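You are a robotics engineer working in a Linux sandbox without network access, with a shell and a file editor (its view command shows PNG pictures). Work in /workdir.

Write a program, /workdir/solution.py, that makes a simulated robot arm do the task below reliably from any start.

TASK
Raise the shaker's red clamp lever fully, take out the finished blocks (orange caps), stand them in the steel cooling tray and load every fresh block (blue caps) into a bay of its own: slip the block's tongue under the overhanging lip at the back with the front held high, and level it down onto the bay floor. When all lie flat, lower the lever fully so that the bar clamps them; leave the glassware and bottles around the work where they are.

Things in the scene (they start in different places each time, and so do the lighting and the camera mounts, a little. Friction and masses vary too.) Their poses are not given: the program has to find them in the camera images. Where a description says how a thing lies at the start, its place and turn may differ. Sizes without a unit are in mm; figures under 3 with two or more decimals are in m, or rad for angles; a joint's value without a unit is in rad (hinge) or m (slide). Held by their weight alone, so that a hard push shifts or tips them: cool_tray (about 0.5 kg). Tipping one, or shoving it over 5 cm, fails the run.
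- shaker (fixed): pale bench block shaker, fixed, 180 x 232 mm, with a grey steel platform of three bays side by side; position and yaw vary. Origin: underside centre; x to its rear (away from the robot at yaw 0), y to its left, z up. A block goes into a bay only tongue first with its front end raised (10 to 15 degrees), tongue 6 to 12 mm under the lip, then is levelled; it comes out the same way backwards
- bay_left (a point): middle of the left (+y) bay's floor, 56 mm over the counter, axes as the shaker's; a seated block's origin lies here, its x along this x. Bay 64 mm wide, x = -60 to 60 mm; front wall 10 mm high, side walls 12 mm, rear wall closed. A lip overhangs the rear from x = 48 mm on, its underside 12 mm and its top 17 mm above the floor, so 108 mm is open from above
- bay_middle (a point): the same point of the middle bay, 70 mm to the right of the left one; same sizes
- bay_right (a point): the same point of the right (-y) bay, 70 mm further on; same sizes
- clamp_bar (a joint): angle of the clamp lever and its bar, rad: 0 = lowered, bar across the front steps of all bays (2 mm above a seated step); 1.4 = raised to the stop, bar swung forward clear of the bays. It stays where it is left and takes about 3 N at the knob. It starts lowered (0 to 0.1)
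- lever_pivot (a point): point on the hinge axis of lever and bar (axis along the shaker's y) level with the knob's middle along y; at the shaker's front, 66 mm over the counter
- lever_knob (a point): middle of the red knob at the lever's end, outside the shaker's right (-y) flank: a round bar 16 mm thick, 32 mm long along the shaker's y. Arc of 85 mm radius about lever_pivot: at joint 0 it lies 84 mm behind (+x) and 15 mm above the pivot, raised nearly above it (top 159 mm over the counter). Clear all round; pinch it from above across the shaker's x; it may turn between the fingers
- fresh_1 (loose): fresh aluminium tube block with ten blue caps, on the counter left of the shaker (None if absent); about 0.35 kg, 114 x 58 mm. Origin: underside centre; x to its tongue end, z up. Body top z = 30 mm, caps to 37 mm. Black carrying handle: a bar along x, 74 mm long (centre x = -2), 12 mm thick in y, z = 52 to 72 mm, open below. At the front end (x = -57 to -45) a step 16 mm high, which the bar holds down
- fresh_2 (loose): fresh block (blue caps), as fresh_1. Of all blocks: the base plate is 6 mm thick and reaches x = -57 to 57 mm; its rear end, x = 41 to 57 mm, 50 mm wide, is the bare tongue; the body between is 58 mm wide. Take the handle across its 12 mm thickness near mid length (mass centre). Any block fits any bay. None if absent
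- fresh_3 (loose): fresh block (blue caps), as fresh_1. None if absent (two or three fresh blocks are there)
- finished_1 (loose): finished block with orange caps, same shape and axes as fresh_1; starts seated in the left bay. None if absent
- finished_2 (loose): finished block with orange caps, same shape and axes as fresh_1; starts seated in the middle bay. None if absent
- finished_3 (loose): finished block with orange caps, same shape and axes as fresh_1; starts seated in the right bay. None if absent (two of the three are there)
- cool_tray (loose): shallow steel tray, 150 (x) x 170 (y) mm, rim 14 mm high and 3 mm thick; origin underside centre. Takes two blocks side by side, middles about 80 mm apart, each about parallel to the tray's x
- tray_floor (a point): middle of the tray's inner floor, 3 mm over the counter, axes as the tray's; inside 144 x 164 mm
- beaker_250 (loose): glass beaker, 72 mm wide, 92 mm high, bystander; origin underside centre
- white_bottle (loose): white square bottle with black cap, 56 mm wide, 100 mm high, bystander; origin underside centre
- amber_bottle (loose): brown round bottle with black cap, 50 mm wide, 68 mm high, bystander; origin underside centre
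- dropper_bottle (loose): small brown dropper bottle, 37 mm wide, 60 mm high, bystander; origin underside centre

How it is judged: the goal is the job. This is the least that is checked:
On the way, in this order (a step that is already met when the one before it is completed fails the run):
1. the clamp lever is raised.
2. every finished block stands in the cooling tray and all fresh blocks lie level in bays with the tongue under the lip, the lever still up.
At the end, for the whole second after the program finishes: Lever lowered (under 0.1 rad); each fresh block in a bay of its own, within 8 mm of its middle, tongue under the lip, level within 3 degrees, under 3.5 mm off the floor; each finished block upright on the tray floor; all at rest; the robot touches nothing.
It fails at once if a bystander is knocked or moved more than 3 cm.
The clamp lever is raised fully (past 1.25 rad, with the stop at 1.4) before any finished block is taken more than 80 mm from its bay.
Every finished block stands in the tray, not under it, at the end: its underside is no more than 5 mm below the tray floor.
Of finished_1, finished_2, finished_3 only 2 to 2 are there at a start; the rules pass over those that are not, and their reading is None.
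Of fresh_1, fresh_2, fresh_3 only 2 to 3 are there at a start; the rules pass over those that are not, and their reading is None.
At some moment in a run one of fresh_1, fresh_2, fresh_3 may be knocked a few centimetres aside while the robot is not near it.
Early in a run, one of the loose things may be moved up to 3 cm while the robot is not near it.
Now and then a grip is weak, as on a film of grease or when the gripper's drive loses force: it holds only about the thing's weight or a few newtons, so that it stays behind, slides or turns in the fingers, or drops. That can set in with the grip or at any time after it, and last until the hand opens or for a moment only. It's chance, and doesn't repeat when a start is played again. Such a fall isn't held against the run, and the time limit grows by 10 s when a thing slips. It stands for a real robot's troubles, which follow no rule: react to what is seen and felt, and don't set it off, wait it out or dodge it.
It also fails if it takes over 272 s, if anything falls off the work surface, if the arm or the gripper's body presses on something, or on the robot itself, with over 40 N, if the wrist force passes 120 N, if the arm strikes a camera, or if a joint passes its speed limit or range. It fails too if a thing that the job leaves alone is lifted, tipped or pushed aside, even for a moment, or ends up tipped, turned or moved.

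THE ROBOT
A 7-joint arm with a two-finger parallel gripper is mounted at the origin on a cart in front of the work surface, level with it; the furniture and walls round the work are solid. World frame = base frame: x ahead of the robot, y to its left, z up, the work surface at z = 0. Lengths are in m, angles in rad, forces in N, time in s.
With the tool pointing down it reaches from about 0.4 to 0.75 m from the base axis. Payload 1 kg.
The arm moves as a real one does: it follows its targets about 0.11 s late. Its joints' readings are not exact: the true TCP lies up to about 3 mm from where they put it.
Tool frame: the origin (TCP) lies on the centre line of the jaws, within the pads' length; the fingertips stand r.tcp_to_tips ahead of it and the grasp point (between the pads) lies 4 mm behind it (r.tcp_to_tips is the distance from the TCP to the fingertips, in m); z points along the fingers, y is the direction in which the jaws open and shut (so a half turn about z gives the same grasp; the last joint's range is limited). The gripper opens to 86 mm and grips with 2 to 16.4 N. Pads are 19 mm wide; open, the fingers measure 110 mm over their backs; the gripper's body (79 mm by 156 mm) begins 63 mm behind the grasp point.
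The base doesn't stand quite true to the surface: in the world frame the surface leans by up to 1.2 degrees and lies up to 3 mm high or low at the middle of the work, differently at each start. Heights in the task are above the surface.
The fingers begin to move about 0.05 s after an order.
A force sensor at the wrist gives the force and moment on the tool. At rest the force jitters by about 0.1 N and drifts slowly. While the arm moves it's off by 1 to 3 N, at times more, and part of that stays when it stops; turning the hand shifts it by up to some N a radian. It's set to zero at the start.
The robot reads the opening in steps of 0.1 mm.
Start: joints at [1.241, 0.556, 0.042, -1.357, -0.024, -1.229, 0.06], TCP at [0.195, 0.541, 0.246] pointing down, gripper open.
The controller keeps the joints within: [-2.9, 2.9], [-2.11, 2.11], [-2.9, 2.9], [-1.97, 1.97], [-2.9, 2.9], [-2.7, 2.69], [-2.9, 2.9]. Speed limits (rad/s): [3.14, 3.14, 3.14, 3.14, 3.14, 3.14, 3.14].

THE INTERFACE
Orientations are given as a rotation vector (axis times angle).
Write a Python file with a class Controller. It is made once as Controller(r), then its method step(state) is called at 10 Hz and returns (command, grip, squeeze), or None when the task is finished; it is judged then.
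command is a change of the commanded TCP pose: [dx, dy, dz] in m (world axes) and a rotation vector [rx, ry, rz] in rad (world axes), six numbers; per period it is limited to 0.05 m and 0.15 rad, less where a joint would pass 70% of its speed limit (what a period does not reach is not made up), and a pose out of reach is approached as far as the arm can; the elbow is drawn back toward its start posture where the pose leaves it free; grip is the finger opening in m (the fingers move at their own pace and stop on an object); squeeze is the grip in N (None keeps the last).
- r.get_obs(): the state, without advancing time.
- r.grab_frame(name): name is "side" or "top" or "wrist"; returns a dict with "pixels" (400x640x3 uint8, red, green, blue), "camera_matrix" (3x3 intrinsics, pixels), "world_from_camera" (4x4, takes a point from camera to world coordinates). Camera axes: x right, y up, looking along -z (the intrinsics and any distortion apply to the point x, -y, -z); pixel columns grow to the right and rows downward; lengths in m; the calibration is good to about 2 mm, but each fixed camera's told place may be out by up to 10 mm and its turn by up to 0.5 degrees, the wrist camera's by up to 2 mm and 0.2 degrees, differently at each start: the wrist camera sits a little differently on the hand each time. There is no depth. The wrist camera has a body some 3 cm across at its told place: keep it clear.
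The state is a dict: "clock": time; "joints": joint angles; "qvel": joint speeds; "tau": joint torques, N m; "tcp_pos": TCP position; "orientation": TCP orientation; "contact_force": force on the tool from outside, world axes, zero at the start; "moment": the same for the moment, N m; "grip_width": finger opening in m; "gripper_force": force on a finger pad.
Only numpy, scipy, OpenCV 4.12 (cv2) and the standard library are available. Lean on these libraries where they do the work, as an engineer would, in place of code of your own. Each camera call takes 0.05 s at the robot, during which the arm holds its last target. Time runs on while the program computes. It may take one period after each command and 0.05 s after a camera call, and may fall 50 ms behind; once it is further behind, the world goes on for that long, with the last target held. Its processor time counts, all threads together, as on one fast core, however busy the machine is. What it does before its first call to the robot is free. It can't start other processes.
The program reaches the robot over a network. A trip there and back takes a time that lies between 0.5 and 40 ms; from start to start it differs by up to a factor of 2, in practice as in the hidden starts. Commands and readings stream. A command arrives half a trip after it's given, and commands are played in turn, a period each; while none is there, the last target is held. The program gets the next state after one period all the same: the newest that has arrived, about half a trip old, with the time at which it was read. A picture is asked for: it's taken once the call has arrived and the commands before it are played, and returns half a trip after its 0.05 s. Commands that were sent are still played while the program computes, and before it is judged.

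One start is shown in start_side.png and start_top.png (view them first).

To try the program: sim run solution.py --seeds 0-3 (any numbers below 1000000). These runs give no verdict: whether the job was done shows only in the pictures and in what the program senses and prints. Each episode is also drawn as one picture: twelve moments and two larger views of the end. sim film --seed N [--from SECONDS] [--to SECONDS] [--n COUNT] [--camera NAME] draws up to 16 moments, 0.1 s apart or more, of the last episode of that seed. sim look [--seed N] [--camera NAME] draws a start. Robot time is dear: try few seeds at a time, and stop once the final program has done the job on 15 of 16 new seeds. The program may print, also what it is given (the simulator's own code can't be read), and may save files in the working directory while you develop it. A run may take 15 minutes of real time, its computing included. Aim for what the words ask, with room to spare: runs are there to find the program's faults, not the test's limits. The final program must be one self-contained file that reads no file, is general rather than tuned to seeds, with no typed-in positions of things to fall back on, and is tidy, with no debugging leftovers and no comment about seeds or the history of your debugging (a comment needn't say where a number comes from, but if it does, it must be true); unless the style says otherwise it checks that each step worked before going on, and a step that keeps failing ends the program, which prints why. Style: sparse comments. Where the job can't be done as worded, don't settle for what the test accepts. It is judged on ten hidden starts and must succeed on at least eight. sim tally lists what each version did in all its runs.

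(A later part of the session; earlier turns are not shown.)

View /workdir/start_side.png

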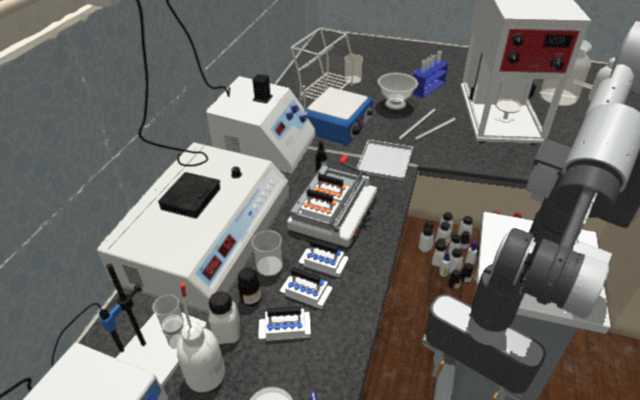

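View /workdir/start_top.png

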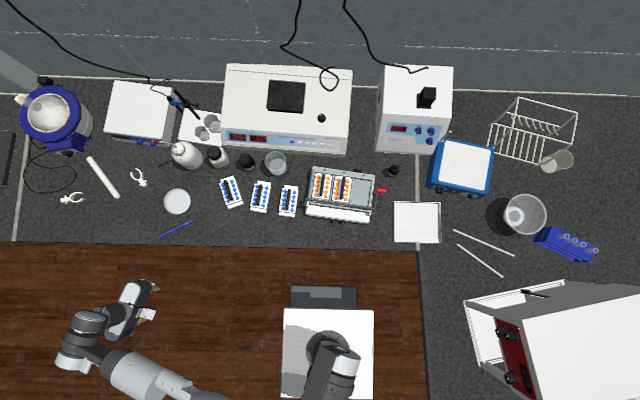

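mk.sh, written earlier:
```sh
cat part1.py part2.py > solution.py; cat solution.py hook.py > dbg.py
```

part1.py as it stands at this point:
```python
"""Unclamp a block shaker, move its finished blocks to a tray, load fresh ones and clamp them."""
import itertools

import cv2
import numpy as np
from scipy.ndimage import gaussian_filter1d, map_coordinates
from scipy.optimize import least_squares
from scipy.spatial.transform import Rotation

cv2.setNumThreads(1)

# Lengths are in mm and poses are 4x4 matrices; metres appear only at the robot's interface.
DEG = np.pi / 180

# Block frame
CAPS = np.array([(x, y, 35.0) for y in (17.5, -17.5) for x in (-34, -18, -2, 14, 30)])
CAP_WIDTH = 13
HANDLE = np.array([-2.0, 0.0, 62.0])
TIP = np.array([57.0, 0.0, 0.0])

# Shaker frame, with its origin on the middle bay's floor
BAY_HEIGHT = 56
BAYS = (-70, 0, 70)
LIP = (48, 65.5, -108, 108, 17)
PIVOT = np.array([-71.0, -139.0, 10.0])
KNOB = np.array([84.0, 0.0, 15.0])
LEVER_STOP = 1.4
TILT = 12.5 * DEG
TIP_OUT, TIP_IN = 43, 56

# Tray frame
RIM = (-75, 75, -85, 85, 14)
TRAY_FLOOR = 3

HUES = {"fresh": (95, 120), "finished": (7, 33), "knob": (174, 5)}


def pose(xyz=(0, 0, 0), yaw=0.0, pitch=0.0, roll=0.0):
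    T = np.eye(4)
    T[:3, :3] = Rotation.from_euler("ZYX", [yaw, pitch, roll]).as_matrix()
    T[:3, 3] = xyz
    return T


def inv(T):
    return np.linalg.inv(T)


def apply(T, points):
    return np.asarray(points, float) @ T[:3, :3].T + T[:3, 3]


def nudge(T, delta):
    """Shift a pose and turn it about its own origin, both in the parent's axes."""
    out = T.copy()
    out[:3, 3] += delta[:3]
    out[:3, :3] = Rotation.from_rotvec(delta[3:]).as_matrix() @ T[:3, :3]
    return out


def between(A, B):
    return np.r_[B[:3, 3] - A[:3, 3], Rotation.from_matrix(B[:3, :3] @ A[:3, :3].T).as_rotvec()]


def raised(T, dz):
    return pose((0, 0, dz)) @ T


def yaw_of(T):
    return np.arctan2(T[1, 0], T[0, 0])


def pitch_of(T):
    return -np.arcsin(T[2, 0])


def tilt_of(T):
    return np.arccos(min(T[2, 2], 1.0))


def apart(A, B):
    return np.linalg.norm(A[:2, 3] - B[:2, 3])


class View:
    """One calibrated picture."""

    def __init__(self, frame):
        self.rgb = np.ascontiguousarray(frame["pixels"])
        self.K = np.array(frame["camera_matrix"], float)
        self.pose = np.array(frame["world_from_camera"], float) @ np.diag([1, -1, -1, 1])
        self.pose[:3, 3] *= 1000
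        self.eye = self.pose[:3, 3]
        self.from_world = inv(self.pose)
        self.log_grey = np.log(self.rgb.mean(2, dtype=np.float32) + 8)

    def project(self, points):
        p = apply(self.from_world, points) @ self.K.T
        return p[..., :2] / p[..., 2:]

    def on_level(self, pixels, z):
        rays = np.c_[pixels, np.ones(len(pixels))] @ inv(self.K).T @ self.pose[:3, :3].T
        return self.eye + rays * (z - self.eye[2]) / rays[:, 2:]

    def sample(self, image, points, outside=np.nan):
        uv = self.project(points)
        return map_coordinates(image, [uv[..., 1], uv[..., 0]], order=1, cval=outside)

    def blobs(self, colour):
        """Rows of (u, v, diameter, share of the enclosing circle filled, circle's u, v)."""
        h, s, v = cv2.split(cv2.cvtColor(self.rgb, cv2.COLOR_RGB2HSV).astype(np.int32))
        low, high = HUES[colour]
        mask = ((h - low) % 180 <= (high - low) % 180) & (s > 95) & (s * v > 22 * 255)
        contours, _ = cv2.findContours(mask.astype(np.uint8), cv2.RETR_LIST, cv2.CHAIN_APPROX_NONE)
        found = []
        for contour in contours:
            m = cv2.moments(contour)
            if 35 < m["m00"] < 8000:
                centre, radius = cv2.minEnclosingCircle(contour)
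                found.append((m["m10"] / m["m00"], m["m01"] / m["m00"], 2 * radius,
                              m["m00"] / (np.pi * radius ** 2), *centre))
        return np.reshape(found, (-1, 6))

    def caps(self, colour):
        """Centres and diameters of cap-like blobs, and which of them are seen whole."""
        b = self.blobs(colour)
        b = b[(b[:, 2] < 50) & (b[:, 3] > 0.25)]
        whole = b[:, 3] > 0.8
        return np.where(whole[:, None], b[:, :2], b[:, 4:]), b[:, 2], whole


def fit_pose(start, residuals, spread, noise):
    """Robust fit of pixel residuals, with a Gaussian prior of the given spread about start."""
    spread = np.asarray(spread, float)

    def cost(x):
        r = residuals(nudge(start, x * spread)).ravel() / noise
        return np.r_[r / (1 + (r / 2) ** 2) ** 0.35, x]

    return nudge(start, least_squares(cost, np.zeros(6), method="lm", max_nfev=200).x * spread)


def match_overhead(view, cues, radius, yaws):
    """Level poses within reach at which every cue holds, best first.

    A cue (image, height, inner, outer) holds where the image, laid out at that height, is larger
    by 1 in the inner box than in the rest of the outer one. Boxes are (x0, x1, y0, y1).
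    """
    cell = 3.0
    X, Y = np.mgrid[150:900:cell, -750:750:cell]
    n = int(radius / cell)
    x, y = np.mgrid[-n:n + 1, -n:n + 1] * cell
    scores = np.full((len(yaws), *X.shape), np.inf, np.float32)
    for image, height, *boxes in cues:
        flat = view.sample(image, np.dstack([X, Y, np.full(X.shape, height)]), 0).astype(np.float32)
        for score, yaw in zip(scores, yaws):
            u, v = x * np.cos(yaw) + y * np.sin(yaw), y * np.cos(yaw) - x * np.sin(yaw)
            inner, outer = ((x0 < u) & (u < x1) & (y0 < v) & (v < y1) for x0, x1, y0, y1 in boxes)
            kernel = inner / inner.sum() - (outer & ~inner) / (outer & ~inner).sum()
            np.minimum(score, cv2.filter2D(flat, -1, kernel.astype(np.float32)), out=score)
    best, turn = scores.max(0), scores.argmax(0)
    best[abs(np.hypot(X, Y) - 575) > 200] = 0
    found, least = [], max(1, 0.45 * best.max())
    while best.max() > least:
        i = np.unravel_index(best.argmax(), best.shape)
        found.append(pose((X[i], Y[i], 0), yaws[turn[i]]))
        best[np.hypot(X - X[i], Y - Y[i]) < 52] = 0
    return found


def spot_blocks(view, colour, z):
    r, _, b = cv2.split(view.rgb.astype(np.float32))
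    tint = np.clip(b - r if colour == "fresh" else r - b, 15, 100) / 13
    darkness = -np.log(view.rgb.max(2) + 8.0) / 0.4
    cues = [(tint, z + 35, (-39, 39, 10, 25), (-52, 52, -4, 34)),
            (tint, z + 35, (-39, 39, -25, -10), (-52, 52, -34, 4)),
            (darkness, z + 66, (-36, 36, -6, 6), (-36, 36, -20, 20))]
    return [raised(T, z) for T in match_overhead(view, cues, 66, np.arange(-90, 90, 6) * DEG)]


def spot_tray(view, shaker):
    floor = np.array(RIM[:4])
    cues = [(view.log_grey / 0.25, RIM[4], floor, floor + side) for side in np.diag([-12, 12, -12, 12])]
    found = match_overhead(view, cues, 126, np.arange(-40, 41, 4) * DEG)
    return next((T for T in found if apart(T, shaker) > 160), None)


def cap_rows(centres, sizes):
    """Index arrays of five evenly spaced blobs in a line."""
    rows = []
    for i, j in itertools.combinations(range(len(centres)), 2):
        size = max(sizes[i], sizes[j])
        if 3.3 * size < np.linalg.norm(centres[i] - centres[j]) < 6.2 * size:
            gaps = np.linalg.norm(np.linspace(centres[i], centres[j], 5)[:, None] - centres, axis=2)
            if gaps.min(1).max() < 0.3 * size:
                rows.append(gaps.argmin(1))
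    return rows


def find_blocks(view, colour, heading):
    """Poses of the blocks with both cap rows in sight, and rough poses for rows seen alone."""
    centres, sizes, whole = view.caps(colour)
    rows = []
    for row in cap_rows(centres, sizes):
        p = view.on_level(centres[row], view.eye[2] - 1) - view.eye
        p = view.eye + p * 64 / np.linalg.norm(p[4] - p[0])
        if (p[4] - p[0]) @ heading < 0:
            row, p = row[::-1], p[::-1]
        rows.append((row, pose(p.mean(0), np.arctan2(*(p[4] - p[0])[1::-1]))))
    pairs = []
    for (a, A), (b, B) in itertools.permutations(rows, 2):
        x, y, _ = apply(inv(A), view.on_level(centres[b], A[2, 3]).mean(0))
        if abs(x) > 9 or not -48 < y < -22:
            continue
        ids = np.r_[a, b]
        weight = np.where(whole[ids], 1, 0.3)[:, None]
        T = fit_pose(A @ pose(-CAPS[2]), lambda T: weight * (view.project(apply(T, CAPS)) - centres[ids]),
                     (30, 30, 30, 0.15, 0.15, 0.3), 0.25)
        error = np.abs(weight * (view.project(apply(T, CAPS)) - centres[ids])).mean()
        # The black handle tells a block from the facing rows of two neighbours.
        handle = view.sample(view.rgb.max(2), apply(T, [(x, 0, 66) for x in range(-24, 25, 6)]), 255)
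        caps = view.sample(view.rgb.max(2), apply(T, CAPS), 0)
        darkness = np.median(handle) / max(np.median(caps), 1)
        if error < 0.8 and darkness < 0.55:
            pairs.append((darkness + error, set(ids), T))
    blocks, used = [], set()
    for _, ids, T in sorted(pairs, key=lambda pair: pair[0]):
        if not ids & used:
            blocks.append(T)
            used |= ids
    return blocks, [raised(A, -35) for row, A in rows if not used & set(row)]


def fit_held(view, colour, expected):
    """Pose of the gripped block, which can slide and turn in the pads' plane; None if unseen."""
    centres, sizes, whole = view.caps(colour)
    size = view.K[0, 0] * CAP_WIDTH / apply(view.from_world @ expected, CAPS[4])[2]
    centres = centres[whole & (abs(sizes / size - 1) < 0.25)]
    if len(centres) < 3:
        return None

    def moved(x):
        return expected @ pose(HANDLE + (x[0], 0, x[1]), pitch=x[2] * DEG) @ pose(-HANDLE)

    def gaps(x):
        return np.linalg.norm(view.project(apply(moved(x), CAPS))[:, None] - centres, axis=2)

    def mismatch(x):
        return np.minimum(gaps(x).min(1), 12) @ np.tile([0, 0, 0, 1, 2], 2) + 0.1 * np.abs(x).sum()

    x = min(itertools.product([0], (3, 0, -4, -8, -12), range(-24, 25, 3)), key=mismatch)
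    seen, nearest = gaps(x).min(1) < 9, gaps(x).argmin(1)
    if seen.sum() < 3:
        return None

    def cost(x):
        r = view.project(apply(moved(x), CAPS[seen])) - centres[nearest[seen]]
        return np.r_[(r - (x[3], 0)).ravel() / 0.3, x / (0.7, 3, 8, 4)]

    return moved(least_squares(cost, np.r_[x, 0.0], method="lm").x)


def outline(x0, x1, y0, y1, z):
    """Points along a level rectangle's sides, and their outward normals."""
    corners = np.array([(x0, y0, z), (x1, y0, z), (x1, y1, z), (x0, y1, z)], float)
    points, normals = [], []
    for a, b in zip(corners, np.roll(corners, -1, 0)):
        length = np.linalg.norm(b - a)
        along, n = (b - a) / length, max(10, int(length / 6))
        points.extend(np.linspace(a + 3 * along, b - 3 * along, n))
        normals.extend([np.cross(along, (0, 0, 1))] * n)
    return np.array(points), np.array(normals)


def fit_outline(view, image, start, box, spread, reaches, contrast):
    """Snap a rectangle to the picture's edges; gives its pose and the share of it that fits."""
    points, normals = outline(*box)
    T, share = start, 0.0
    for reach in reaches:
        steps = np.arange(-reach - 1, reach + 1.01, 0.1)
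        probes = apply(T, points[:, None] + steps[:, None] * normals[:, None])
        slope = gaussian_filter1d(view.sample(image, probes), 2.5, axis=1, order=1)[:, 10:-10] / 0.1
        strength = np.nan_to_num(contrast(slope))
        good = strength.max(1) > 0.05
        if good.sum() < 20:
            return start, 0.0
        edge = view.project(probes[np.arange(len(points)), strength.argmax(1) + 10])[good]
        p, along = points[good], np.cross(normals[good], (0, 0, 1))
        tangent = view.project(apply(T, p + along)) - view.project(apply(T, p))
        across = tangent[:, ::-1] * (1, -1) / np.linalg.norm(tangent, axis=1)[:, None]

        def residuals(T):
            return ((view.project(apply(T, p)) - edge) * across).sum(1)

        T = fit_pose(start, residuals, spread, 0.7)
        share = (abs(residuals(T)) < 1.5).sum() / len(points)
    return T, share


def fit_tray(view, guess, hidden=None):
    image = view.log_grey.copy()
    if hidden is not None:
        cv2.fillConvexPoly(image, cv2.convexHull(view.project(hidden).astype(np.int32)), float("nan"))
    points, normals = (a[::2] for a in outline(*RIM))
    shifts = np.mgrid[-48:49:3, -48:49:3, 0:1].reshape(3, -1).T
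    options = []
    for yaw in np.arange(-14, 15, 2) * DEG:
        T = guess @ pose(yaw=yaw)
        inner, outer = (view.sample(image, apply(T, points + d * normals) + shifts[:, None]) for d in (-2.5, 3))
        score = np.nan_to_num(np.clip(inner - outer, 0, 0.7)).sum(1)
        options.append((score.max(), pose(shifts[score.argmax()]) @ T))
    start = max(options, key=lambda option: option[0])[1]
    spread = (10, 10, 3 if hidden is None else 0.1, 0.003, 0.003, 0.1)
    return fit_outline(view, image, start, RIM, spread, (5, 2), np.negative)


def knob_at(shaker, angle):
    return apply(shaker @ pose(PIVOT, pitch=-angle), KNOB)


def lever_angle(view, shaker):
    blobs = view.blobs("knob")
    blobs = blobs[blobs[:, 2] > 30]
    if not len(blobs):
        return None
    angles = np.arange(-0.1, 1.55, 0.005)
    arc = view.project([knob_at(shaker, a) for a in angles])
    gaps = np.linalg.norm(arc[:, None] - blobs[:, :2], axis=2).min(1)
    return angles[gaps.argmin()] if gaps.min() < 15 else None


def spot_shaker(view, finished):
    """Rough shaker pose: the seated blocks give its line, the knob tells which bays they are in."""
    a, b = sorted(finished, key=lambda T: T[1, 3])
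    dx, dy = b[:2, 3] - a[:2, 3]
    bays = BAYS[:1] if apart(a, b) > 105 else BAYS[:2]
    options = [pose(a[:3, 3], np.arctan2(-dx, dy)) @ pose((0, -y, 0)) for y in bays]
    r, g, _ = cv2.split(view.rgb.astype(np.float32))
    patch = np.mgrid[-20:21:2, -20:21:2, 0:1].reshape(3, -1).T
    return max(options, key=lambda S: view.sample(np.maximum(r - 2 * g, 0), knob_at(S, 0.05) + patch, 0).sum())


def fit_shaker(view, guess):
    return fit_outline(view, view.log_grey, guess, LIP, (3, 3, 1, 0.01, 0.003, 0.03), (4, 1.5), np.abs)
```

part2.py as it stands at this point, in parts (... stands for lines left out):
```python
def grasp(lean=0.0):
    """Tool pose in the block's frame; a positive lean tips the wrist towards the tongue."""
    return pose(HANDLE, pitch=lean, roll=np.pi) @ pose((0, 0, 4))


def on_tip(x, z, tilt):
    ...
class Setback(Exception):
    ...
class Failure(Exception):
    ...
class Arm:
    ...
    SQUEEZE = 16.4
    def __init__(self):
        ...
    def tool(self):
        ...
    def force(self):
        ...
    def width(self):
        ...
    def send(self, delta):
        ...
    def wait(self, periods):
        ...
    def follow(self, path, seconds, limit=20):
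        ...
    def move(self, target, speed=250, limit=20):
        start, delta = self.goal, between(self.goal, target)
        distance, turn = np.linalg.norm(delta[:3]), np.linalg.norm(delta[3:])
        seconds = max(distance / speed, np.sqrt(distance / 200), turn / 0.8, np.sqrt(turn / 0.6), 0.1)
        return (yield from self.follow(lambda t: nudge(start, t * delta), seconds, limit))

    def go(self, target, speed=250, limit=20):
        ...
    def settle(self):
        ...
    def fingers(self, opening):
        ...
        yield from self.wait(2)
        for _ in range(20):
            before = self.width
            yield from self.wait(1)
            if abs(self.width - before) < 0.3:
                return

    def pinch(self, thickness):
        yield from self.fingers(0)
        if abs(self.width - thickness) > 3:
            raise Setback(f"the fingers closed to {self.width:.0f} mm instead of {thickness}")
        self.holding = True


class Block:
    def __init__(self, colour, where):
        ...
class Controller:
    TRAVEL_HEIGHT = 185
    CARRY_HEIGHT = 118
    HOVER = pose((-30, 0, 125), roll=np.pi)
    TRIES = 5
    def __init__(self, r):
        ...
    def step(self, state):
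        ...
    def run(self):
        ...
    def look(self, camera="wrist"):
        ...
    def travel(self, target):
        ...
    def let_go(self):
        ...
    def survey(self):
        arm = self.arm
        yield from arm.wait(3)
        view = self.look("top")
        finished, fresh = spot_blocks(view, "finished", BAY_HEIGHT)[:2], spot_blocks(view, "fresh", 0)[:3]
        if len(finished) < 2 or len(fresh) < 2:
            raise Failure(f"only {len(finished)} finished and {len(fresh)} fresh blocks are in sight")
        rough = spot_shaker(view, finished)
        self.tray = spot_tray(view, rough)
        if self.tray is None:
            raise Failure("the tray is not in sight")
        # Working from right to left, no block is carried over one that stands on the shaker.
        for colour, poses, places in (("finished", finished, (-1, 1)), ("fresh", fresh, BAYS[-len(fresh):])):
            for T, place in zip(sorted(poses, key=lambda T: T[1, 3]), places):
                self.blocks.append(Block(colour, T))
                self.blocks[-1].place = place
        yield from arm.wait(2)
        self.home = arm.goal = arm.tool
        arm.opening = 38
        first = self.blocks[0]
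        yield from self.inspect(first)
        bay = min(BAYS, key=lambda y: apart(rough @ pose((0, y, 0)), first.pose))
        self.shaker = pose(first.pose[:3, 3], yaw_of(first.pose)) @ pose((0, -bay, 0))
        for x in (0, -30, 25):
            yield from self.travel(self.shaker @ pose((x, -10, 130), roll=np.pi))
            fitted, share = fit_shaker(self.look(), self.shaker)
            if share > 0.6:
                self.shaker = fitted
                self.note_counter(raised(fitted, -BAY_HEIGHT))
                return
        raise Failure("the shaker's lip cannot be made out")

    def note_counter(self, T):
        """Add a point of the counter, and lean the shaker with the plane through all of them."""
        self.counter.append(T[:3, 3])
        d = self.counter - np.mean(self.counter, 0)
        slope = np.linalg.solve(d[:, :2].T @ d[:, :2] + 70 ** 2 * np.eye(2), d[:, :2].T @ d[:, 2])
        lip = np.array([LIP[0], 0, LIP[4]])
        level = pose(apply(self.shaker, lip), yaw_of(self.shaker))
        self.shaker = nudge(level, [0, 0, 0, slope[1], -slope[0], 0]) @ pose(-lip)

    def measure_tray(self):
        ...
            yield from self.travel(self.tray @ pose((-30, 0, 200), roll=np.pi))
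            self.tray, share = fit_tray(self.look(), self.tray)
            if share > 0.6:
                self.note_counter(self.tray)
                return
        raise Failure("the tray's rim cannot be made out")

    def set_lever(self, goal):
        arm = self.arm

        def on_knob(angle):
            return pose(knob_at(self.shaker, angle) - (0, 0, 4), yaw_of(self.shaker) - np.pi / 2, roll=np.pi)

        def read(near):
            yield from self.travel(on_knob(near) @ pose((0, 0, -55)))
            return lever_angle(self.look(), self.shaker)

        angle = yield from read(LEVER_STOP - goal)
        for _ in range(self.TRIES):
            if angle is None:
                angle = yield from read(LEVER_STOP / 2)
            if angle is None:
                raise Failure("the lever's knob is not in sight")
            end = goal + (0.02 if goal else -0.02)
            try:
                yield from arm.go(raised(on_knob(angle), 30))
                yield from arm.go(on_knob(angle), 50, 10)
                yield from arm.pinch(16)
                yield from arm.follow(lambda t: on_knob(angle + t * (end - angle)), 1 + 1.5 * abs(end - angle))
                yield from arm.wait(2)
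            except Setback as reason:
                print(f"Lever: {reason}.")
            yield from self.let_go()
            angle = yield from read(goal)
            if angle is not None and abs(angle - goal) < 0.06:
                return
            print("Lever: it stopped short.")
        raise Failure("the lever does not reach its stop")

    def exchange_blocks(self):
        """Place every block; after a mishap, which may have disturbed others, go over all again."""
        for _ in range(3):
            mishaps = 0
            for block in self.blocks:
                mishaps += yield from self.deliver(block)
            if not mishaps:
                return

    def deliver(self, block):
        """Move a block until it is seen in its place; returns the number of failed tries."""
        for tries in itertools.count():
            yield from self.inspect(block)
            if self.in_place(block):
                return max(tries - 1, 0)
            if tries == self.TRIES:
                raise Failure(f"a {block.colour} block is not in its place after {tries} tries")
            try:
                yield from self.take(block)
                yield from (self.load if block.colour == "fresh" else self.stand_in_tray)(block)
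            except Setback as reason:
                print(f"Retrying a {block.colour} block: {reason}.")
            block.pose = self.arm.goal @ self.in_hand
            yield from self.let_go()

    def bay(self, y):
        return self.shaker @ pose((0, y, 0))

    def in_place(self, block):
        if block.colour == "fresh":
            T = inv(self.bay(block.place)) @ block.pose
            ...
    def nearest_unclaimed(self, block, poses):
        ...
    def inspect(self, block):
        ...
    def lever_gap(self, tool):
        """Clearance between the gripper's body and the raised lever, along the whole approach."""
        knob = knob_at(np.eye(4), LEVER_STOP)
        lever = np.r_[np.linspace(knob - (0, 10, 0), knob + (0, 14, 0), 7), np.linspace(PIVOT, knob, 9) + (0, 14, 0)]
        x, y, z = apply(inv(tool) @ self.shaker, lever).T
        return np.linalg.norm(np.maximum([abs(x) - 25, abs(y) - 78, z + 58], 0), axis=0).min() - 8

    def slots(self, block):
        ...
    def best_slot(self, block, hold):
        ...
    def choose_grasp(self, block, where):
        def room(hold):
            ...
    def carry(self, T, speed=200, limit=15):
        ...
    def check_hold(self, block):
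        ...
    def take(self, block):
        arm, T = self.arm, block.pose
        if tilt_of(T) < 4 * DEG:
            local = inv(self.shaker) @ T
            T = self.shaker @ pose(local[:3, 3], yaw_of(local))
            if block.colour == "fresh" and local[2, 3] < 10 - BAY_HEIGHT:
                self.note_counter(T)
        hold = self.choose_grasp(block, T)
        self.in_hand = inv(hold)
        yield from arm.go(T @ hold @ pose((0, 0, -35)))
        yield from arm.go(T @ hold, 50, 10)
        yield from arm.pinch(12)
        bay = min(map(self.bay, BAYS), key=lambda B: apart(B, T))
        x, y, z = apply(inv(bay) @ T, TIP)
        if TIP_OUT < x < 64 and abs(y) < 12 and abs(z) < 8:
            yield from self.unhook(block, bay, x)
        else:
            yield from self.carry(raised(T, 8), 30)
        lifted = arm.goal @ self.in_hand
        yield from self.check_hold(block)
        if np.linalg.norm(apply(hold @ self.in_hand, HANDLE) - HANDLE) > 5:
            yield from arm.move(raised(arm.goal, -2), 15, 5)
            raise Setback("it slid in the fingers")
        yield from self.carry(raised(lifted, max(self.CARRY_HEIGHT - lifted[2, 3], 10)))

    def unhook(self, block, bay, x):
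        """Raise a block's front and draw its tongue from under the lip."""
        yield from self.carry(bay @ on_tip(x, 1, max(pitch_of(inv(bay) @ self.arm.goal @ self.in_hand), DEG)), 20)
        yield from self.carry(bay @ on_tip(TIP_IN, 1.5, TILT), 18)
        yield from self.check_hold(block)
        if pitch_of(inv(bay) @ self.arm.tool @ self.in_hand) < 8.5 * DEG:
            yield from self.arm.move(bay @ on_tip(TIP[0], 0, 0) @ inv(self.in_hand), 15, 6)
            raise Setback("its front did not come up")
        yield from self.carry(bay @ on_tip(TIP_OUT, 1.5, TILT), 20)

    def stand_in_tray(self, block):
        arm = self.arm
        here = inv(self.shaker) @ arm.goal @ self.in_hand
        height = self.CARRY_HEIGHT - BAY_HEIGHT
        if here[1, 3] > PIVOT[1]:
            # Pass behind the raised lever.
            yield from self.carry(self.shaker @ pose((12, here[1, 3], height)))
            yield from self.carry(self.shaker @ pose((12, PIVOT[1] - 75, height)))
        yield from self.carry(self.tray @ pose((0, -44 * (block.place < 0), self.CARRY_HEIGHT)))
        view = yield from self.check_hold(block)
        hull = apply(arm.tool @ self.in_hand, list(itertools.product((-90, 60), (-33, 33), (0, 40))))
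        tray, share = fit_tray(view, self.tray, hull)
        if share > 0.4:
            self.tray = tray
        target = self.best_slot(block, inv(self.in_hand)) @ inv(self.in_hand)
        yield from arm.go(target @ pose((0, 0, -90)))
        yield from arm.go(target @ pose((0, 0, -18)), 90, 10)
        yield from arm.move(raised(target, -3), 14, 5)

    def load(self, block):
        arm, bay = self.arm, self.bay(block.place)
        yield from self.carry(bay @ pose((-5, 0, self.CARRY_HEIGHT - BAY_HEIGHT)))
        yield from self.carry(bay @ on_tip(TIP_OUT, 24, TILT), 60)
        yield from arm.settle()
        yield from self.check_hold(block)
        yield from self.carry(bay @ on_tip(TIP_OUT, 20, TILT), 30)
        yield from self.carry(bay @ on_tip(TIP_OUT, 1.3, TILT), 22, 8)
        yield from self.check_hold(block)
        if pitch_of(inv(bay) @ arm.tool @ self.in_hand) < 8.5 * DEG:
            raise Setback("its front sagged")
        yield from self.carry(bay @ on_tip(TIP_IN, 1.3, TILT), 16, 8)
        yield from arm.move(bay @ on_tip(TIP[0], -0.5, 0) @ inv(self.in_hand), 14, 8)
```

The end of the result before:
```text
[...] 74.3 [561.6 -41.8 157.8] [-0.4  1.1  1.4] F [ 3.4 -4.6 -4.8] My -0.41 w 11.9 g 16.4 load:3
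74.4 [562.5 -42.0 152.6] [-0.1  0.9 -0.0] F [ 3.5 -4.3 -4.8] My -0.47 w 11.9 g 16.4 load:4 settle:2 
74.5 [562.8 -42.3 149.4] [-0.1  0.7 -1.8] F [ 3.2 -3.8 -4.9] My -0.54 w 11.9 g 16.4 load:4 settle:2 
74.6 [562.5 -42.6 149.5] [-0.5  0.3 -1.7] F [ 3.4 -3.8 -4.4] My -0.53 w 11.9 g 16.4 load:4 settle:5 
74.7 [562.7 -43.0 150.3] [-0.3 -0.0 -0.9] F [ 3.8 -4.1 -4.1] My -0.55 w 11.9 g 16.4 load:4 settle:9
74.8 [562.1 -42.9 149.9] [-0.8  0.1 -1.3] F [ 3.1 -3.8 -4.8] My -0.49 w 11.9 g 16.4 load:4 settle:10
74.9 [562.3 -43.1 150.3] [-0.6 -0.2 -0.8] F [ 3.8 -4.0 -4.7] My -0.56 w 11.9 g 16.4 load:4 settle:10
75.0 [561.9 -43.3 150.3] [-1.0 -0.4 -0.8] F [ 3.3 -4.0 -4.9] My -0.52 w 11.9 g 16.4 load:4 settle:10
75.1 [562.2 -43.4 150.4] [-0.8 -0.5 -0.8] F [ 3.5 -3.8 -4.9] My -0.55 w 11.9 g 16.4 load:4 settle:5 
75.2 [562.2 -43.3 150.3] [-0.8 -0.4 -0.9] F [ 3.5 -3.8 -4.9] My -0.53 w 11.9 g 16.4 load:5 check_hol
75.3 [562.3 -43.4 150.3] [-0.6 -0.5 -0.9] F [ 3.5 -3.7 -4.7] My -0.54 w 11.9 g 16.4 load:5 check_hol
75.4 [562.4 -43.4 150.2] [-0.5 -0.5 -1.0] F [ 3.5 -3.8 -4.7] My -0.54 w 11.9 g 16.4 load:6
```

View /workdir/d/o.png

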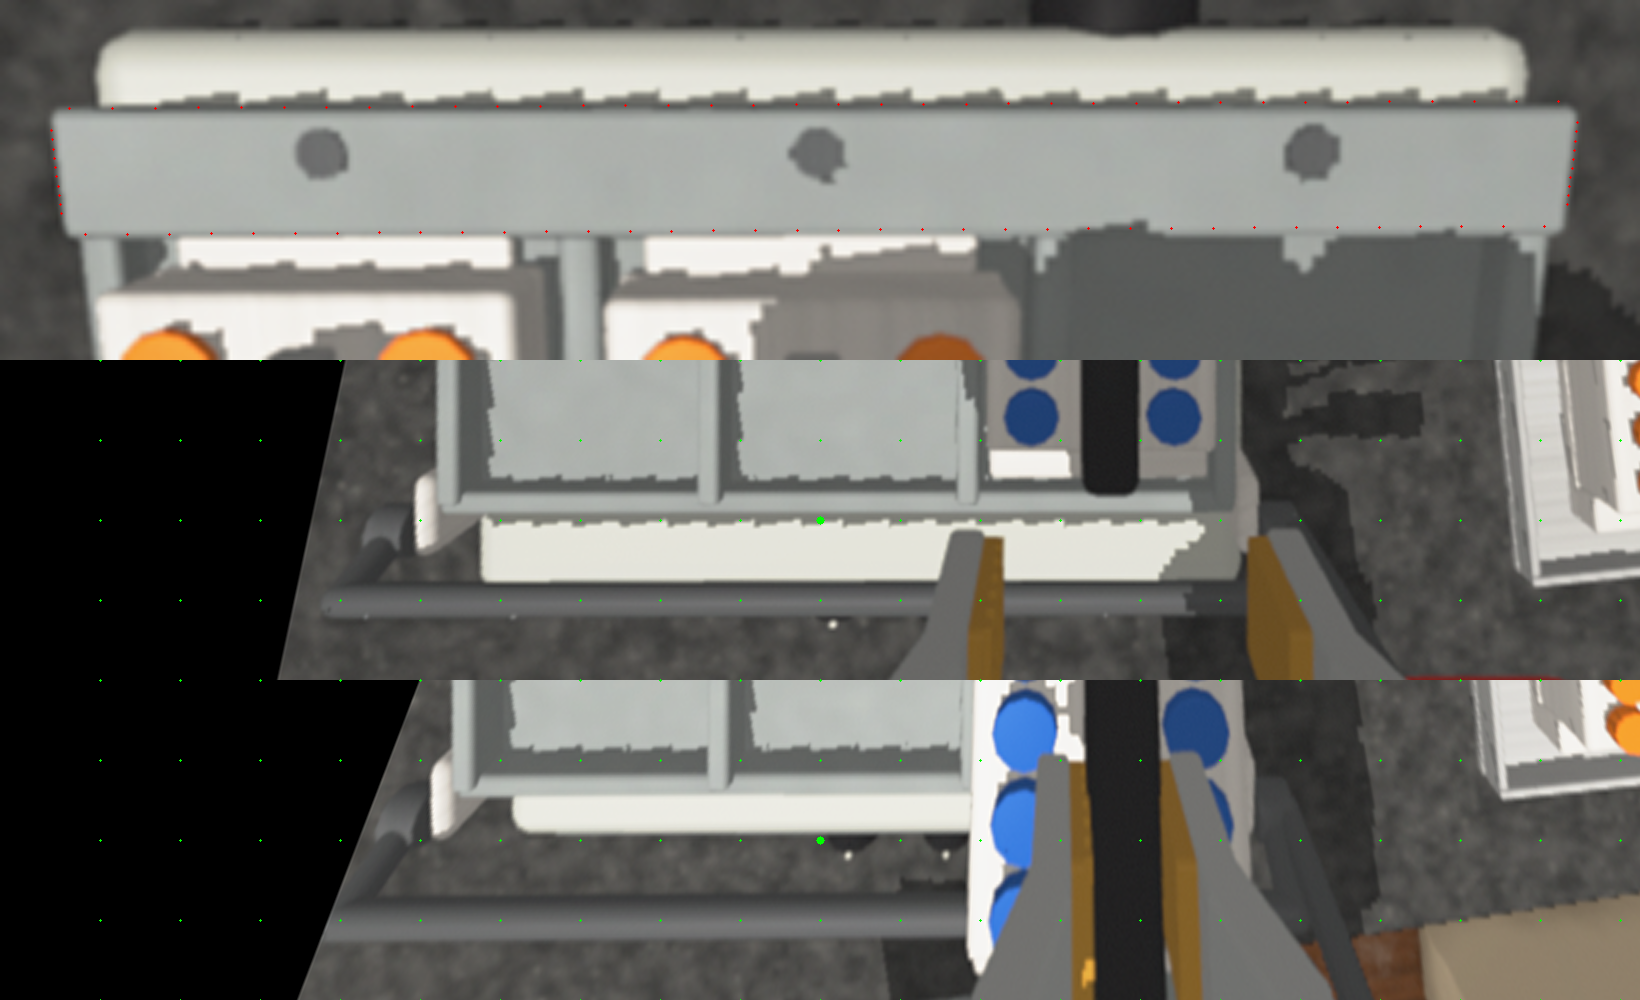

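```bash
cd /workdir; cat > ed.py <<'E'
class Ed:
    def __init__(s,f): s.f=f;s.s=open(f).read()
    def rep(s,a,b):
        assert s.s.count(a)==1,(s.s.count(a),a)
        s.s=s.s.replace(a,b)
    def span(s,a,b,new):
        i=s.s.index(a);j=s.s.index(b,i) if b else len(s.s);s.s=s.s[:i]+new+s.s[j:]
    def save(s): open(s.f,'w').write(s.s)
E
python3 - <<'E'
from ed import Ed
e=Ed('part1.py')
e.rep("HANDLE = np.array([-2.0, 0.0, 62.0])","HANDLE = np.array([-2.0, 0.0, 61.0])")
e.rep("TIP_OUT, TIP_IN = 43, 56","TIP_OUT, TIP_IN, TIP_UP = 42.5, 56, 2.0")
e.rep("LEVER_STOP = 1.4","KNOB_RADIUS = 8\nLEVER_STOP = 1.4")
e.rep("(3, 0, -4, -8, -12)","(6, 3, 0, -4, -8, -12, -16, -20)")
e.save()
e=Ed('part2.py')
e.rep("pose((0, 0, 4))","pose((0, 0, 7))")
e.span("        for x in (0, -30, 25):","    def note_counter",'''        # The hand's shadow falls differently in each view.
        fits = []
        for x, y in ((-45, -25), (-30, 10), (-12, -15)):
            yield from self.travel(self.shaker @ pose((x, y, 135), roll=np.pi))
            fitted, share = fit_shaker(self.look(), self.shaker)
            if share > 0.5:
                fits.append(between(self.shaker, fitted))
        if not fits:
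            raise Failure("the shaker's lip cannot be made out")
        self.shaker = nudge(self.shaker, np.median(fits, 0))
        self.note_counter(raised(self.shaker, -BAY_HEIGHT))

''')
e.span("    def set_lever","    def exchange_blocks",'''    def read_lever(self):
        for y in (-45, -20, -145):
            yield from self.travel(self.shaker @ pose((-40, y, 145), roll=np.pi))
            angle = lever_angle(self.look(), self.shaker)
            if angle is not None:
                return angle
        raise Failure("the lever's knob is not in sight")

    def on_knob(self, angle):
        """Tool pose that holds the knob, which rolls along the pads as the lever turns."""
        depth = 4 + KNOB_RADIUS * (LEVER_STOP / 2 - min(angle, LEVER_STOP))
        return pose(knob_at(self.shaker, angle) - (0, 0, depth), yaw_of(self.shaker) - np.pi / 2, roll=np.pi)

    def set_lever(self, goal):
        arm = self.arm
        # The arm gives much more sideways than vertically, so the upper stop needs more overtravel.
        end = goal + 0.11 if goal else -0.04
        for tries in itertools.count():
            angle = yield from self.read_lever()
            if abs(angle - goal) < 0.055:
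                return
            if tries == self.TRIES:
                raise Failure(f"the lever stays at {angle:.2f} rad after {tries} tries")
            if tries:
                print(f"Retrying the lever, which stopped at {angle:.2f} rad.")
            yield from self.travel(raised(self.on_knob(angle), 40))
            try:
                yield from arm.go(self.on_knob(angle), 40, 10)
                yield from arm.pinch(2 * KNOB_RADIUS)
                yield from arm.follow(lambda t: self.on_knob(angle + t * (end - angle)),
                                      1 + 1.5 * abs(end - angle), 25)
                yield from arm.wait(3)
                yield from arm.move(self.on_knob(goal), 25)
            except Setback as reason:
                print(f"Lever: {reason}.")
            yield from self.let_go()

''')
e.rep('''    def pinch(self, thickness):
''','''    def pinch(self, thickness):
        yield from self.wait(2)
''')
e.rep("np.sqrt(distance / 200)","np.sqrt(distance / 140)")
e.rep('''                print(f"Retrying a {block.colour} block: {reason}.")
''','''                print(f"Retrying a {block.colour} block: {reason}.")
                yield from self.put_down()
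''')
e.rep('''    def bay(self, y):''','''    def put_down(self):
        """Lower a block that is still held until it rests on something."""
        arm = self.arm
        if arm.holding:
            arm.holding = False
            height = (inv(self.shaker) @ arm.goal @ self.in_hand)[2, 3] + BAY_HEIGHT
            yield from arm.move(raised(arm.goal, -height), 25, 5)

    def bay(self, y):''')
e.rep('''            yield from arm.move(raised(arm.goal, -2), 15, 5)
''','')
e.s=e.s.replace("1.5, TILT","TIP_UP, TILT").replace("1.3, TILT","TIP_UP, TILT").replace("TIP[0], -0.5, 0","TIP[0], 0, 0")
e.rep('''        yield from self.carry(self.tray @ pose((0, -44 * (block.place < 0), self.CARRY_HEIGHT)))
''','''        above = inv(self.shaker) @ self.tray @ pose((0, -44 if block.place < 0 else 20, self.CARRY_HEIGHT))
        above[1, 3] = min(above[1, 3], PIVOT[1] - 65)
        yield from self.carry(self.shaker @ above)
''')
e.rep('''        yield from arm.go(target @ pose((0, 0, -18)), 90, 10)
        yield from arm.move(raised(target, -3), 14, 5)''','''        yield from arm.go(target @ pose((0, 0, -6)), 55, 10)
        yield from arm.move(raised(target, -3), 10, 5)''')
e.rep(".min() - 8",".min() - KNOB_RADIUS")
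e.save()
E
sh mk.sh; time sim run dbg.py --seeds 11,18,24,25; for k in 1 2 3 4; do echo == $k; cat d/t_$k.txt; done
```

```text
seed 11: ran (171.47 s, 3.01 s of it while the program computed)
  peaks (forces smoothed over 0.04 s; joint_speed as a share of its limit): {'wrist_N': 30.67, 'joint_speed': 0.43}
  printed:
    Done: finished blocks in the tray, fresh blocks clamped.
    log 4
seed 18: ran (102.76 s, 1.92 s of it while the program computed)
  peaks (forces smoothed over 0.04 s; joint_speed as a share of its limit): {'wrist_N': 30.09, 'joint_speed': 0.3}
  printed:
    Lever: it slipped out of the fingers.
    Done: finished blocks in the tray, fresh blocks clamped.
    log 1
seed 24: ran (130.09 s, 1.86 s of it while the program computed)
  peaks (forces smoothed over 0.04 s; joint_speed as a share of its limit): {'wrist_N': 25.83, 'joint_speed': 0.32}
  printed:
    Done: finished blocks in the tray, fresh blocks clamped.
    log 2
seed 25: ran (148.57 s, 1.88 s of it while the program computed)
  peaks (forces smoothed over 0.04 s; joint_speed as a share of its limit): {'wrist_N': 30.11, 'joint_speed': 0.31}
  printed:
    Retrying a fresh block: it slid in the fingers.
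    Done: finished blocks in the tray, fresh blocks clamped.
    log 3
seed 11 drawn, picture: /workdir/pics/film_7_11.png
seed 18 drawn, picture: /workdir/pics/film_7_18.png
seed 24 drawn, picture: /workdir/pics/film_7_24.png
seed 25 drawn, picture: /workdir/pics/film_7_25.png
4 run
== 1
7.7 #2 fit_shaker [553.4 -23.4  60.   -6.9  -0.1   0. ] [ 1.4  0.7 -0.6  0.1  0.1 -0. ] 1.0
8.7 #3 fit_shaker [553.7 -23.5  60.2  -6.7  -0.    0.1] [ 1.1  0.7 -0.7 -0.1  0.  -0.1] 0.86
9.6 #4 fit_shaker [553.6 -23.6  59.9  -6.7  -0.   -0.2] [ 1.2  0.9 -0.5 -0.1  0.   0.2] 0.96
10.6 #5 lever_angle 0.025
22.8 #6 lever_angle 1.38
24.5 #7 fit_tray [ 490.1 -258.2    1.8    2.2   -0.2   -0. ] 1.0
26.3 #8 in_place finished -1 False [  1.6 -69.3   0.3   0.   -1.5  -0.3]
26.3 #8 lean 0
29.6 #9 fit_held [-1.1  1.  -0.7] tip [ 54.1 -69.3   0.8  -0.1  12.1   0.1]
30.6 #10 fit_held [-0.5 -0.7 -0.8] tip [ 42.8 -70.    0.9  -0.1  11.8   0.1]
34.1 #11 fit_held [ 0.2  0.2 -0.6] tip [  28.1 -275.1   60.5    8.7   -0.4   -0.4]
34.1 #11 fit_tray [ 489.8 -258.4    1.8    2.3   -0.4   -0.1] 0.64
39.2 #12 in_place finished -1 True [  1.2 -45.3   3.2  -0.2  -1.1  -0.3]
42.2 #13 in_place finished 1 False [ 3.  70.5 -0.3 -0.  -1.2 -0.4]
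42.2 #13 lean 15
45.6 #14 fit_held None
46.6 #15 fit_held None
50.4 #16 fit_held None
50.4 #16 fit_tray [ 491.1 -257.9    1.8    2.1   -0.5   -0.2] 0.48
57.0 #17 in_place finished 1 True [ 7.  23.8  3.6 -0.2 -1.  -0.1]
60.7 #18 in_place fresh 0 False [-80.7 211.9 -58.3  42.3  -0.8  -0.6]
60.7 #18 lean 0
63.2 #19 fit_held [-0.6  1.4 -0.2] tip [-39.1 250.  -49.7  42.4   0.1   0.4]
67.2 #20 fit_held [-0.6 -0.9 -0.3] tip [42.   0.1 24.3  0.1 12.3 -0. ]
68.6 #21 fit_held [-0.1 -0.2 -0.6] tip [43.1  0.1  3.   0.1 11.9 -0. ]
72.9 #22 in_place fresh 0 True [ 0.5 -0.2  0.1 -0.1 -0.8 -0.2]
75.9 #23 in_place fresh 70 False [-93.2 400.6 -56.1  18.   -1.   -0.2]
75.9 #23 lean 0
78.4 #24 fit_held [-0.5 -0.2 -0.3] tip [-43.6 414.6 -54.1  18.1   0.4  -0.4]
82.4 #25 fit_held [-0.8 -0.9  0.7] tip [41.1 70.3 23.6  0.1 13.2  0. ]
83.8 #26 fit_held [-0.2 -0.1 -0.9] tip [43.5 70.1  3.6  0.1 11.6 -0. ]
88.1 #27 in_place fresh 70 True [ 0.7 69.8  0.1 -0.  -0.7 -0.4]
89.7 #28 lever_angle 1.385
101.3 #29 lever_angle -0.005
== 2
7.9 #2 fit_shaker [553.8 -33.7  55.5   0.8  -0.    0.5] [ 1.4  0.8  0.3 -0.1  0.  -0.5] 0.87
8.9 #3 fit_shaker [554.4 -33.7  55.6   0.7  -0.    0.5] [ 0.8  0.9  0.2 -0.   0.  -0.5] 0.85
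11.3 #4 fit_shaker [554.3 -33.8  55.5   0.8   0.    0.2] [ 1.   1.   0.3 -0.1 -0.  -0.2] 0.89
12.3 #5 lever_angle 0.04
26.3 #6 lever_angle 1.39
28.2 #7 fit_tray [ 470.5 -294.1   -5.8   -3.7   -0.1    0.1] 1.0
30.3 #8 in_place finished -1 False [ 0.9  0.8  0.4 -0.1 -0.8 -0. ]
30.3 #8 lean 0
33.6 #9 fit_held [-1.3  0.7 -0.6] tip [54.4  0.7  1.1  0.  12.1  0. ]
34.6 #10 fit_held [-0.4 -0.7 -0.6] tip [43.5 -1.   1.7 -0.1 11.8  0. ]
38.5 #11 fit_held [ 0.1 -0.2 -0.1] tip [ -32.9 -307.    62.    -4.5   -0.1   -0.8]
38.5 #11 fit_tray [ 469.7 -294.3   -5.8   -3.7   -0.3    0.1] 0.65
43.6 #12 in_place finished -1 True [  1.5 -42.8   2.4   0.2  -0.4  -0.1]
46.6 #13 in_place finished 1 False [ 1.3 71.   0.4 -0.1 -0.8  0.4]
46.6 #13 lean -15
50.1 #14 fit_held [-0.3  2.7  0.6] tip [55.9 69.9  3.3 -0.1 13.1  0.1]
51.1 #15 fit_held [-0.1 -0.3 -0.6] tip [43.7 70.1  1.9 -0.  11.9  0. ]
55.1 #16 fit_held [-0.1 -0.3 -0.2] tip [ -28.5 -242.8   61.2   -4.4   -0.3   -0.8]
55.1 #16 fit_tray [ 469.9 -294.4   -5.8   -3.7   -0.3    0.1] 0.62
61.8 #17 in_place finished 1 True [-4.  24.9  3.5 -0.2 -0.6 -0. ]
65.5 #18 in_place fresh -70 False [ 46.4 194.7 -55.1   1.9  -1.    0.7]
65.5 #18 lean 0
68.1 #19 fit_held [-0.6 -0.5 -0.1] tip [ 97.3 196.6 -53.1   1.9   0.5  -0.2]
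72.2 #20 fit_held [-0.7 -1.   0.4] tip [ 41.  -70.   22.3   0.   13.1  -0. ]
73.5 #21 fit_held [-0.4 -0.3 -0.9] tip [ 43.  -69.9   2.3   0.   11.7  -0. ]
77.8 #22 in_place fresh -70 True [  2.1 -68.4   0.9  -0.1  -1.   -0.5]
85.4 #25 in_place fresh 0 False [ 16.9 263.3 -56.1 -12.2  -1.1   0. ]
85.4 #25 lean 0
87.9 #26 fit_held [-1.1  0.9  1. ] tip [ 67.1 251.2 -52.6 -12.2   1.5  -0.2]
91.5 #27 fit_held [-0.6 -1.4 -1.2] tip [43.3 -0.1 24.5 -0.  11.2  0. ]
92.9 #28 fit_held [-0.3 -0.1 -0.6] tip [43.2 -0.6  2.7 -0.  11.9  0. ]
97.2 #29 in_place fresh 0 True [ 2.1  1.2  0.8 -0.1 -0.6 -0.4]
100.4 #30 in_place fresh 70 False [-99.2 457.6 -57.6  18.5  -0.2   0.1]
100.4 #30 lean 0
103.0 #31 fit_held [-0.1  1.2 -1. ] tip [-49.  473.5 -51.7  18.5   0.    0. ]
107.2 #32 fit_held [-0.8 -0.9  1.2] tip [40.6 70.1 21.8  0.  13.7  0. ]
108.6 #33 fit_held [-0.3 -0.2 -1.2] tip [43.8 70.   3.3  0.  11.3  0. ]
112.9 #34 in_place fresh 70 True [ 2.1 71.6  1.3 -0.  -0.7  0. ]
114.6 #35 lever_angle 1.405
128.7 #36 lever_angle 0.01
== 3
8.5 #2 fit_shaker [547.2 -49.5  56.8  -1.6   0.1  -0.2] [-2.4  0.7  1.8 -0.1 -0.1  0.2] 0.59
9.5 #3 fit_shaker [547.6 -49.5  57.   -1.7   0.1  -0. ] [-2.8  0.7  1.6 -0.  -0.1  0. ] 0.91
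10.4 #4 fit_shaker [547.4 -49.8  56.7  -1.7   0.1  -0. ] [-2.6  0.9  1.9 -0.  -0.1  0. ] 0.87
11.4 #5 lever_angle 0.055
24.6 #6 lever_angle 1.415
26.4 #7 fit_tray [ 473.8 -296.     5.1   -5.     0.2   -0.1] 1.0
28.4 #8 in_place finished -1 False [ -2.1 -68.8   0.7  -0.    0.4   0.7]
28.4 #8 lean 0
31.8 #9 fit_held [-0.3  0.2 -0.6] tip [ 55.4 -68.8   0.4   0.1  12.1   0.1]
32.8 #10 fit_held [ 0.1 -2.9 -2.7] tip [ 45.7 -70.4   1.1  -0.    9.8   0. ]
36.3 #11 fit_held [ 0.1 -0.  -0.4] tip [ -10.8 -296.3   62.1   -3.4   -0.4    0.7]
36.3 #11 fit_tray [ 473.7 -296.6    5.1   -5.     0.4   -0.2] 0.65
41.4 #12 in_place finished -1 True [  1.2 -42.8   2.8  -0.1   0.   -0.4]
44.2 #13 in_place finished 1 False [-2.2  0.2  1.6  0.   0.3  0.4]
44.2 #13 lean 20
48.0 #14 fit_held None
49.0 #15 fit_held None
52.6 #16 fit_held None
52.6 #16 fit_tray [ 457.  -294.3    5.    -5.     0.5   -0. ] 0.45
59.5 #17 in_place finished 1 True [ 8.1 39.2  2.4 -0.1  0.2 -0.8]
63.6 #18 in_place fresh -70 False [ 10.1 233.3 -52.7 -10.8   0.    0.2]
63.6 #18 lean 0
66.1 #19 fit_held [-0.5  0.2  0.5] tip [ 62.7 221.9 -50.5 -10.8   0.5  -0.5]
69.9 #20 fit_held [-0.3 -1.1 -0.3] tip [ 42.7 -70.4  23.3  -0.   12.2  -0. ]
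71.2 #21 fit_held [ 0.  -0.1 -0.3] tip [ 43.5 -69.5   2.2   0.1  12.1   0.1]
75.5 #22 in_place fresh -70 True [  1.3 -69.1   0.8  -0.1   0.3   0.1]
78.4 #23 in_place fresh 0 False [-122.2  264.3  -53.7    2.8   -0.1    0.4]
78.4 #23 lean 0
81.0 #24 fit_held [ 0.4 -5.8 -0.6] tip [-66.4 265.2 -54.9   2.8  -0.6  -0.3]
83.2 #25 in_place fresh 0 False [-122.6  265.3  -55.4    2.7   -0.5    0.2]
83.2 #25 lean 0
85.8 #26 fit_held [-1.2  0.8  0.9] tip [-70.6 266.7 -51.    2.7   1.3  -0.1]
89.5 #27 fit_held [-0.4 -1.  -1.1] tip [44.1 -0.2 23.3  0.  11.3 -0. ]
90.8 #28 fit_held [ 0.1 -0.1 -0.2] tip [43.1 -0.3  2.2 -0.  12.2 -0. ]
95.1 #29 in_place fresh 0 True [ 1.8  0.9  0.9 -0.1 -0.5  0. ]
98.2 #30 in_place fresh 70 False [-41.6 416.5 -55.  -13.   -0.4  -0.4]
98.2 #30 lean 0
100.9 #31 fit_held [-0.9  0.3  0.3] tip [ 10.6 401.6 -51.4 -13.    0.5  -0.4]
104.9 #32 fit_held [-0.4 -1.  -0.7] tip [42.9 69.7 24.  -0.  11.8  0. ]
106.3 #33 fit_held [-0.1  0.  -0.1] tip [43.  69.5  2.2 -0.1 12.4  0. ]
110.5 #34 in_place fresh 70 True [ 2.  71.   0.9 -0.1 -0.4  0. ]
113.5 #35 in_place finished -1 False [ -66.9 -291.6  -52.2   -3.4   -0.3   -0.2]
113.5 #35 lean 0
116.0 #36 fit_held [-0.7  0.8  0.6] tip [ -13.2 -293.8  -47.1   -3.4    0.9    0.1]
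117.6 #37 fit_held [-0.  -1.  -1.1] tip [ -25.6 -294.4   63.9   -3.2   -1.4    0.3]
117.6 #37 fit_tray [ 473.5 -296.5    5.    -4.9    0.6   -0.2] 0.67
122.8 #38 in_place finished -1 True [  1.3 -43.8   2.7  -0.1   0.2  -0.5]
125.3 #39 in_place finished 1 True [-8.5 40.1  2.4 -0.2  0.2 -0.2]
127.7 #40 in_place fresh -70 True [  1.5 -69.    0.8  -0.1  -0.    0.1]
129.8 #41 in_place fresh 0 True [ 1.8  0.9  1.  -0.1 -0.4 -0. ]
131.4 #42 in_place fresh 70 True [ 1.8 71.   0.6 -0.1 -0.   0. ]
133.1 #43 lever_angle 1.415
147.2 #44 lever_angle -0.01
== 4
8.2 #2 fit_shaker [542.3 -32.6  53.1  -7.6   0.1   0.2] [ 0.2 -0.4  1.4  0.1 -0.1 -0.2] 0.96
9.2 #3 fit_shaker [543.2 -32.9  54.   -7.4   0.1   0.4] [-0.8 -0.2  0.5 -0.2 -0.1 -0.4] 1.0
10.1 #4 fit_shaker [543.1 -33.1  53.4  -7.5   0.1   0.3] [-0.6  0.1  1.1  0.  -0.1 -0.3] 1.0
11.1 #5 lever_angle 0.07
23.7 #6 lever_angle 1.385
25.5 #7 fit_tray [ 454.5 -269.2   -0.5    2.9   -0.1   -0.2] 1.0
29.0 #8 in_place finished -1 False [ -0.4 -69.8   0.4  -0.   -0.8  -0.2]
29.0 #8 lean 0
32.5 #9 fit_held [-1.5 -0.1  0.3] tip [ 54.2 -69.4   1.4   0.   12.8   0. ]
33.4 #10 fit_held [-0.6 -0.8 -1.3] tip [ 44.7 -71.5   3.3  -0.1  11.1  -0. ]
36.9 #11 fit_held [-0.2 -0.1 -1. ] tip [   9.2 -279.1   62.9   10.4   -1.2    0.3]
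36.9 #11 fit_tray [ 454.5 -269.5   -0.6    2.9   -0.3   -0.4] 0.64
43.1 #12 in_place finished -1 True [  1.4 -45.8   2.2  -0.1  -0.1  -0. ]
46.1 #13 in_place finished 1 False [-0.8 72.2  0.6 -0.  -0.7 -0.3]
46.1 #13 lean -20
49.7 #14 fit_held [-0.   2.6  3.7] tip [51.4 70.7  0.6  0.1 16.3  0. ]
50.6 #15 fit_held [ 0.  -0.1 -1.1] tip [43.8 71.2  1.8  0.1 11.5  0. ]
54.6 #16 fit_held [-0.   0.5  1.7] tip [  -3.8 -215.9   60.4   10.6    1.1   -0. ]
54.6 #16 fit_tray [ 453.6 -269.3   -0.6    2.8   -0.4   -0.4] 0.61
61.0 #17 in_place finished 1 True [-7.4 36.4  2.2  0.2  0.1 -0.3]
64.6 #18 in_place fresh -70 False [-104.8  186.3  -55.7  -14.4   -1.     0.1]
64.6 #18 lean 0
67.2 #19 fit_held [-0.9  1.1 -0.1] tip [-51.5 171.1 -47.6 -14.4  -0.1  -0.1]
70.9 #20 fit_held [-0.5 -0.6 -0.7] tip [ 43.4 -70.   23.1   0.   11.8  -0. ]
72.2 #21 fit_held [-0.1 -0.  -0.5] tip [ 43.3 -70.2   2.5   0.   11.9  -0. ]
76.5 #22 in_place fresh -70 True [  1.9 -71.2   0.3  -0.1  -0.8  -0. ]
88.4 #27 in_place fresh 0 False [-77.9 333.2 -55.8  -6.   -0.7   0.1]
88.4 #27 lean 0
90.9 #28 fit_held [-1.1 -0.7  0.1] tip [-23.9 326.1 -49.5  -5.9   0.2  -0.1]
95.0 #29 fit_held [ 0.1 -1.3 -4.3] tip [47.8  0.1 27.2  0.   8.1  0.1]
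96.5 #30 fit_held None
111.7 #34 in_place fresh 0 False [ 21.7  -0.5  12.5   0.  -12.7  -0.4]
111.7 #34 lean 0
114.3 #35 fit_held [-0.3 -0.1  0.1] tip [ 73.9  -1.   29.9  -0.  -12.3  -0.4]
116.9 #36 fit_held [-0.2 -0.6 -0.2] tip [43.1  0.  23.8 -0.  12.2  0. ]
118.3 #37 fit_held [ 0.   0.  -0.3] tip [42.7 -0.1  2.8 -0.  12.2  0. ]
122.6 #38 in_place fresh 0 True [ 1.6 -0.9  0.7 -0.  -0.9 -0.2]
125.9 #39 in_place fresh 70 False [-100.   459.8  -56.    28.3   -0.8   -1. ]
125.9 #39 lean 0
128.6 #40 fit_held [-0.4 -0.5 -1.1] tip [-53.4 482.8 -54.3  28.3  -0.3  -0.2]
132.8 #41 fit_held [-0.5 -0.7  0.3] tip [41.5 70.  23.3  0.  12.8  0. ]
134.2 #42 fit_held [-0.1 -0.  -0.6] tip [43.  69.9  3.1 -0.  11.9  0. ]
138.5 #43 in_place fresh 70 True [ 1.2 69.3  0.7  0.  -1.   0. ]
141.6 #44 in_place finished -1 True [  2.3 -46.3   2.3   0.   -0.   -0.3]
144.2 #45 in_place finished 1 True [-6.2 36.9  2.4  0.2 -0.2  0. ]
148.2 #46 in_place fresh -70 True [  1.9 -71.1   0.4  -0.1  -0.9   0.1]
150.4 #47 in_place fresh 0 True [ 1.7 -0.9  0.7 -0.  -1.  -0.1]
153.7 #48 in_place fresh 70 True [ 1.1 69.1  0.6  0.1 -0.9 -0.2]
156.0 #49 lever_angle 1.38
170.1 #50 lever_angle -0.025

real	3m7.633s
user	0m0.034s
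sys	0m0.020s
```

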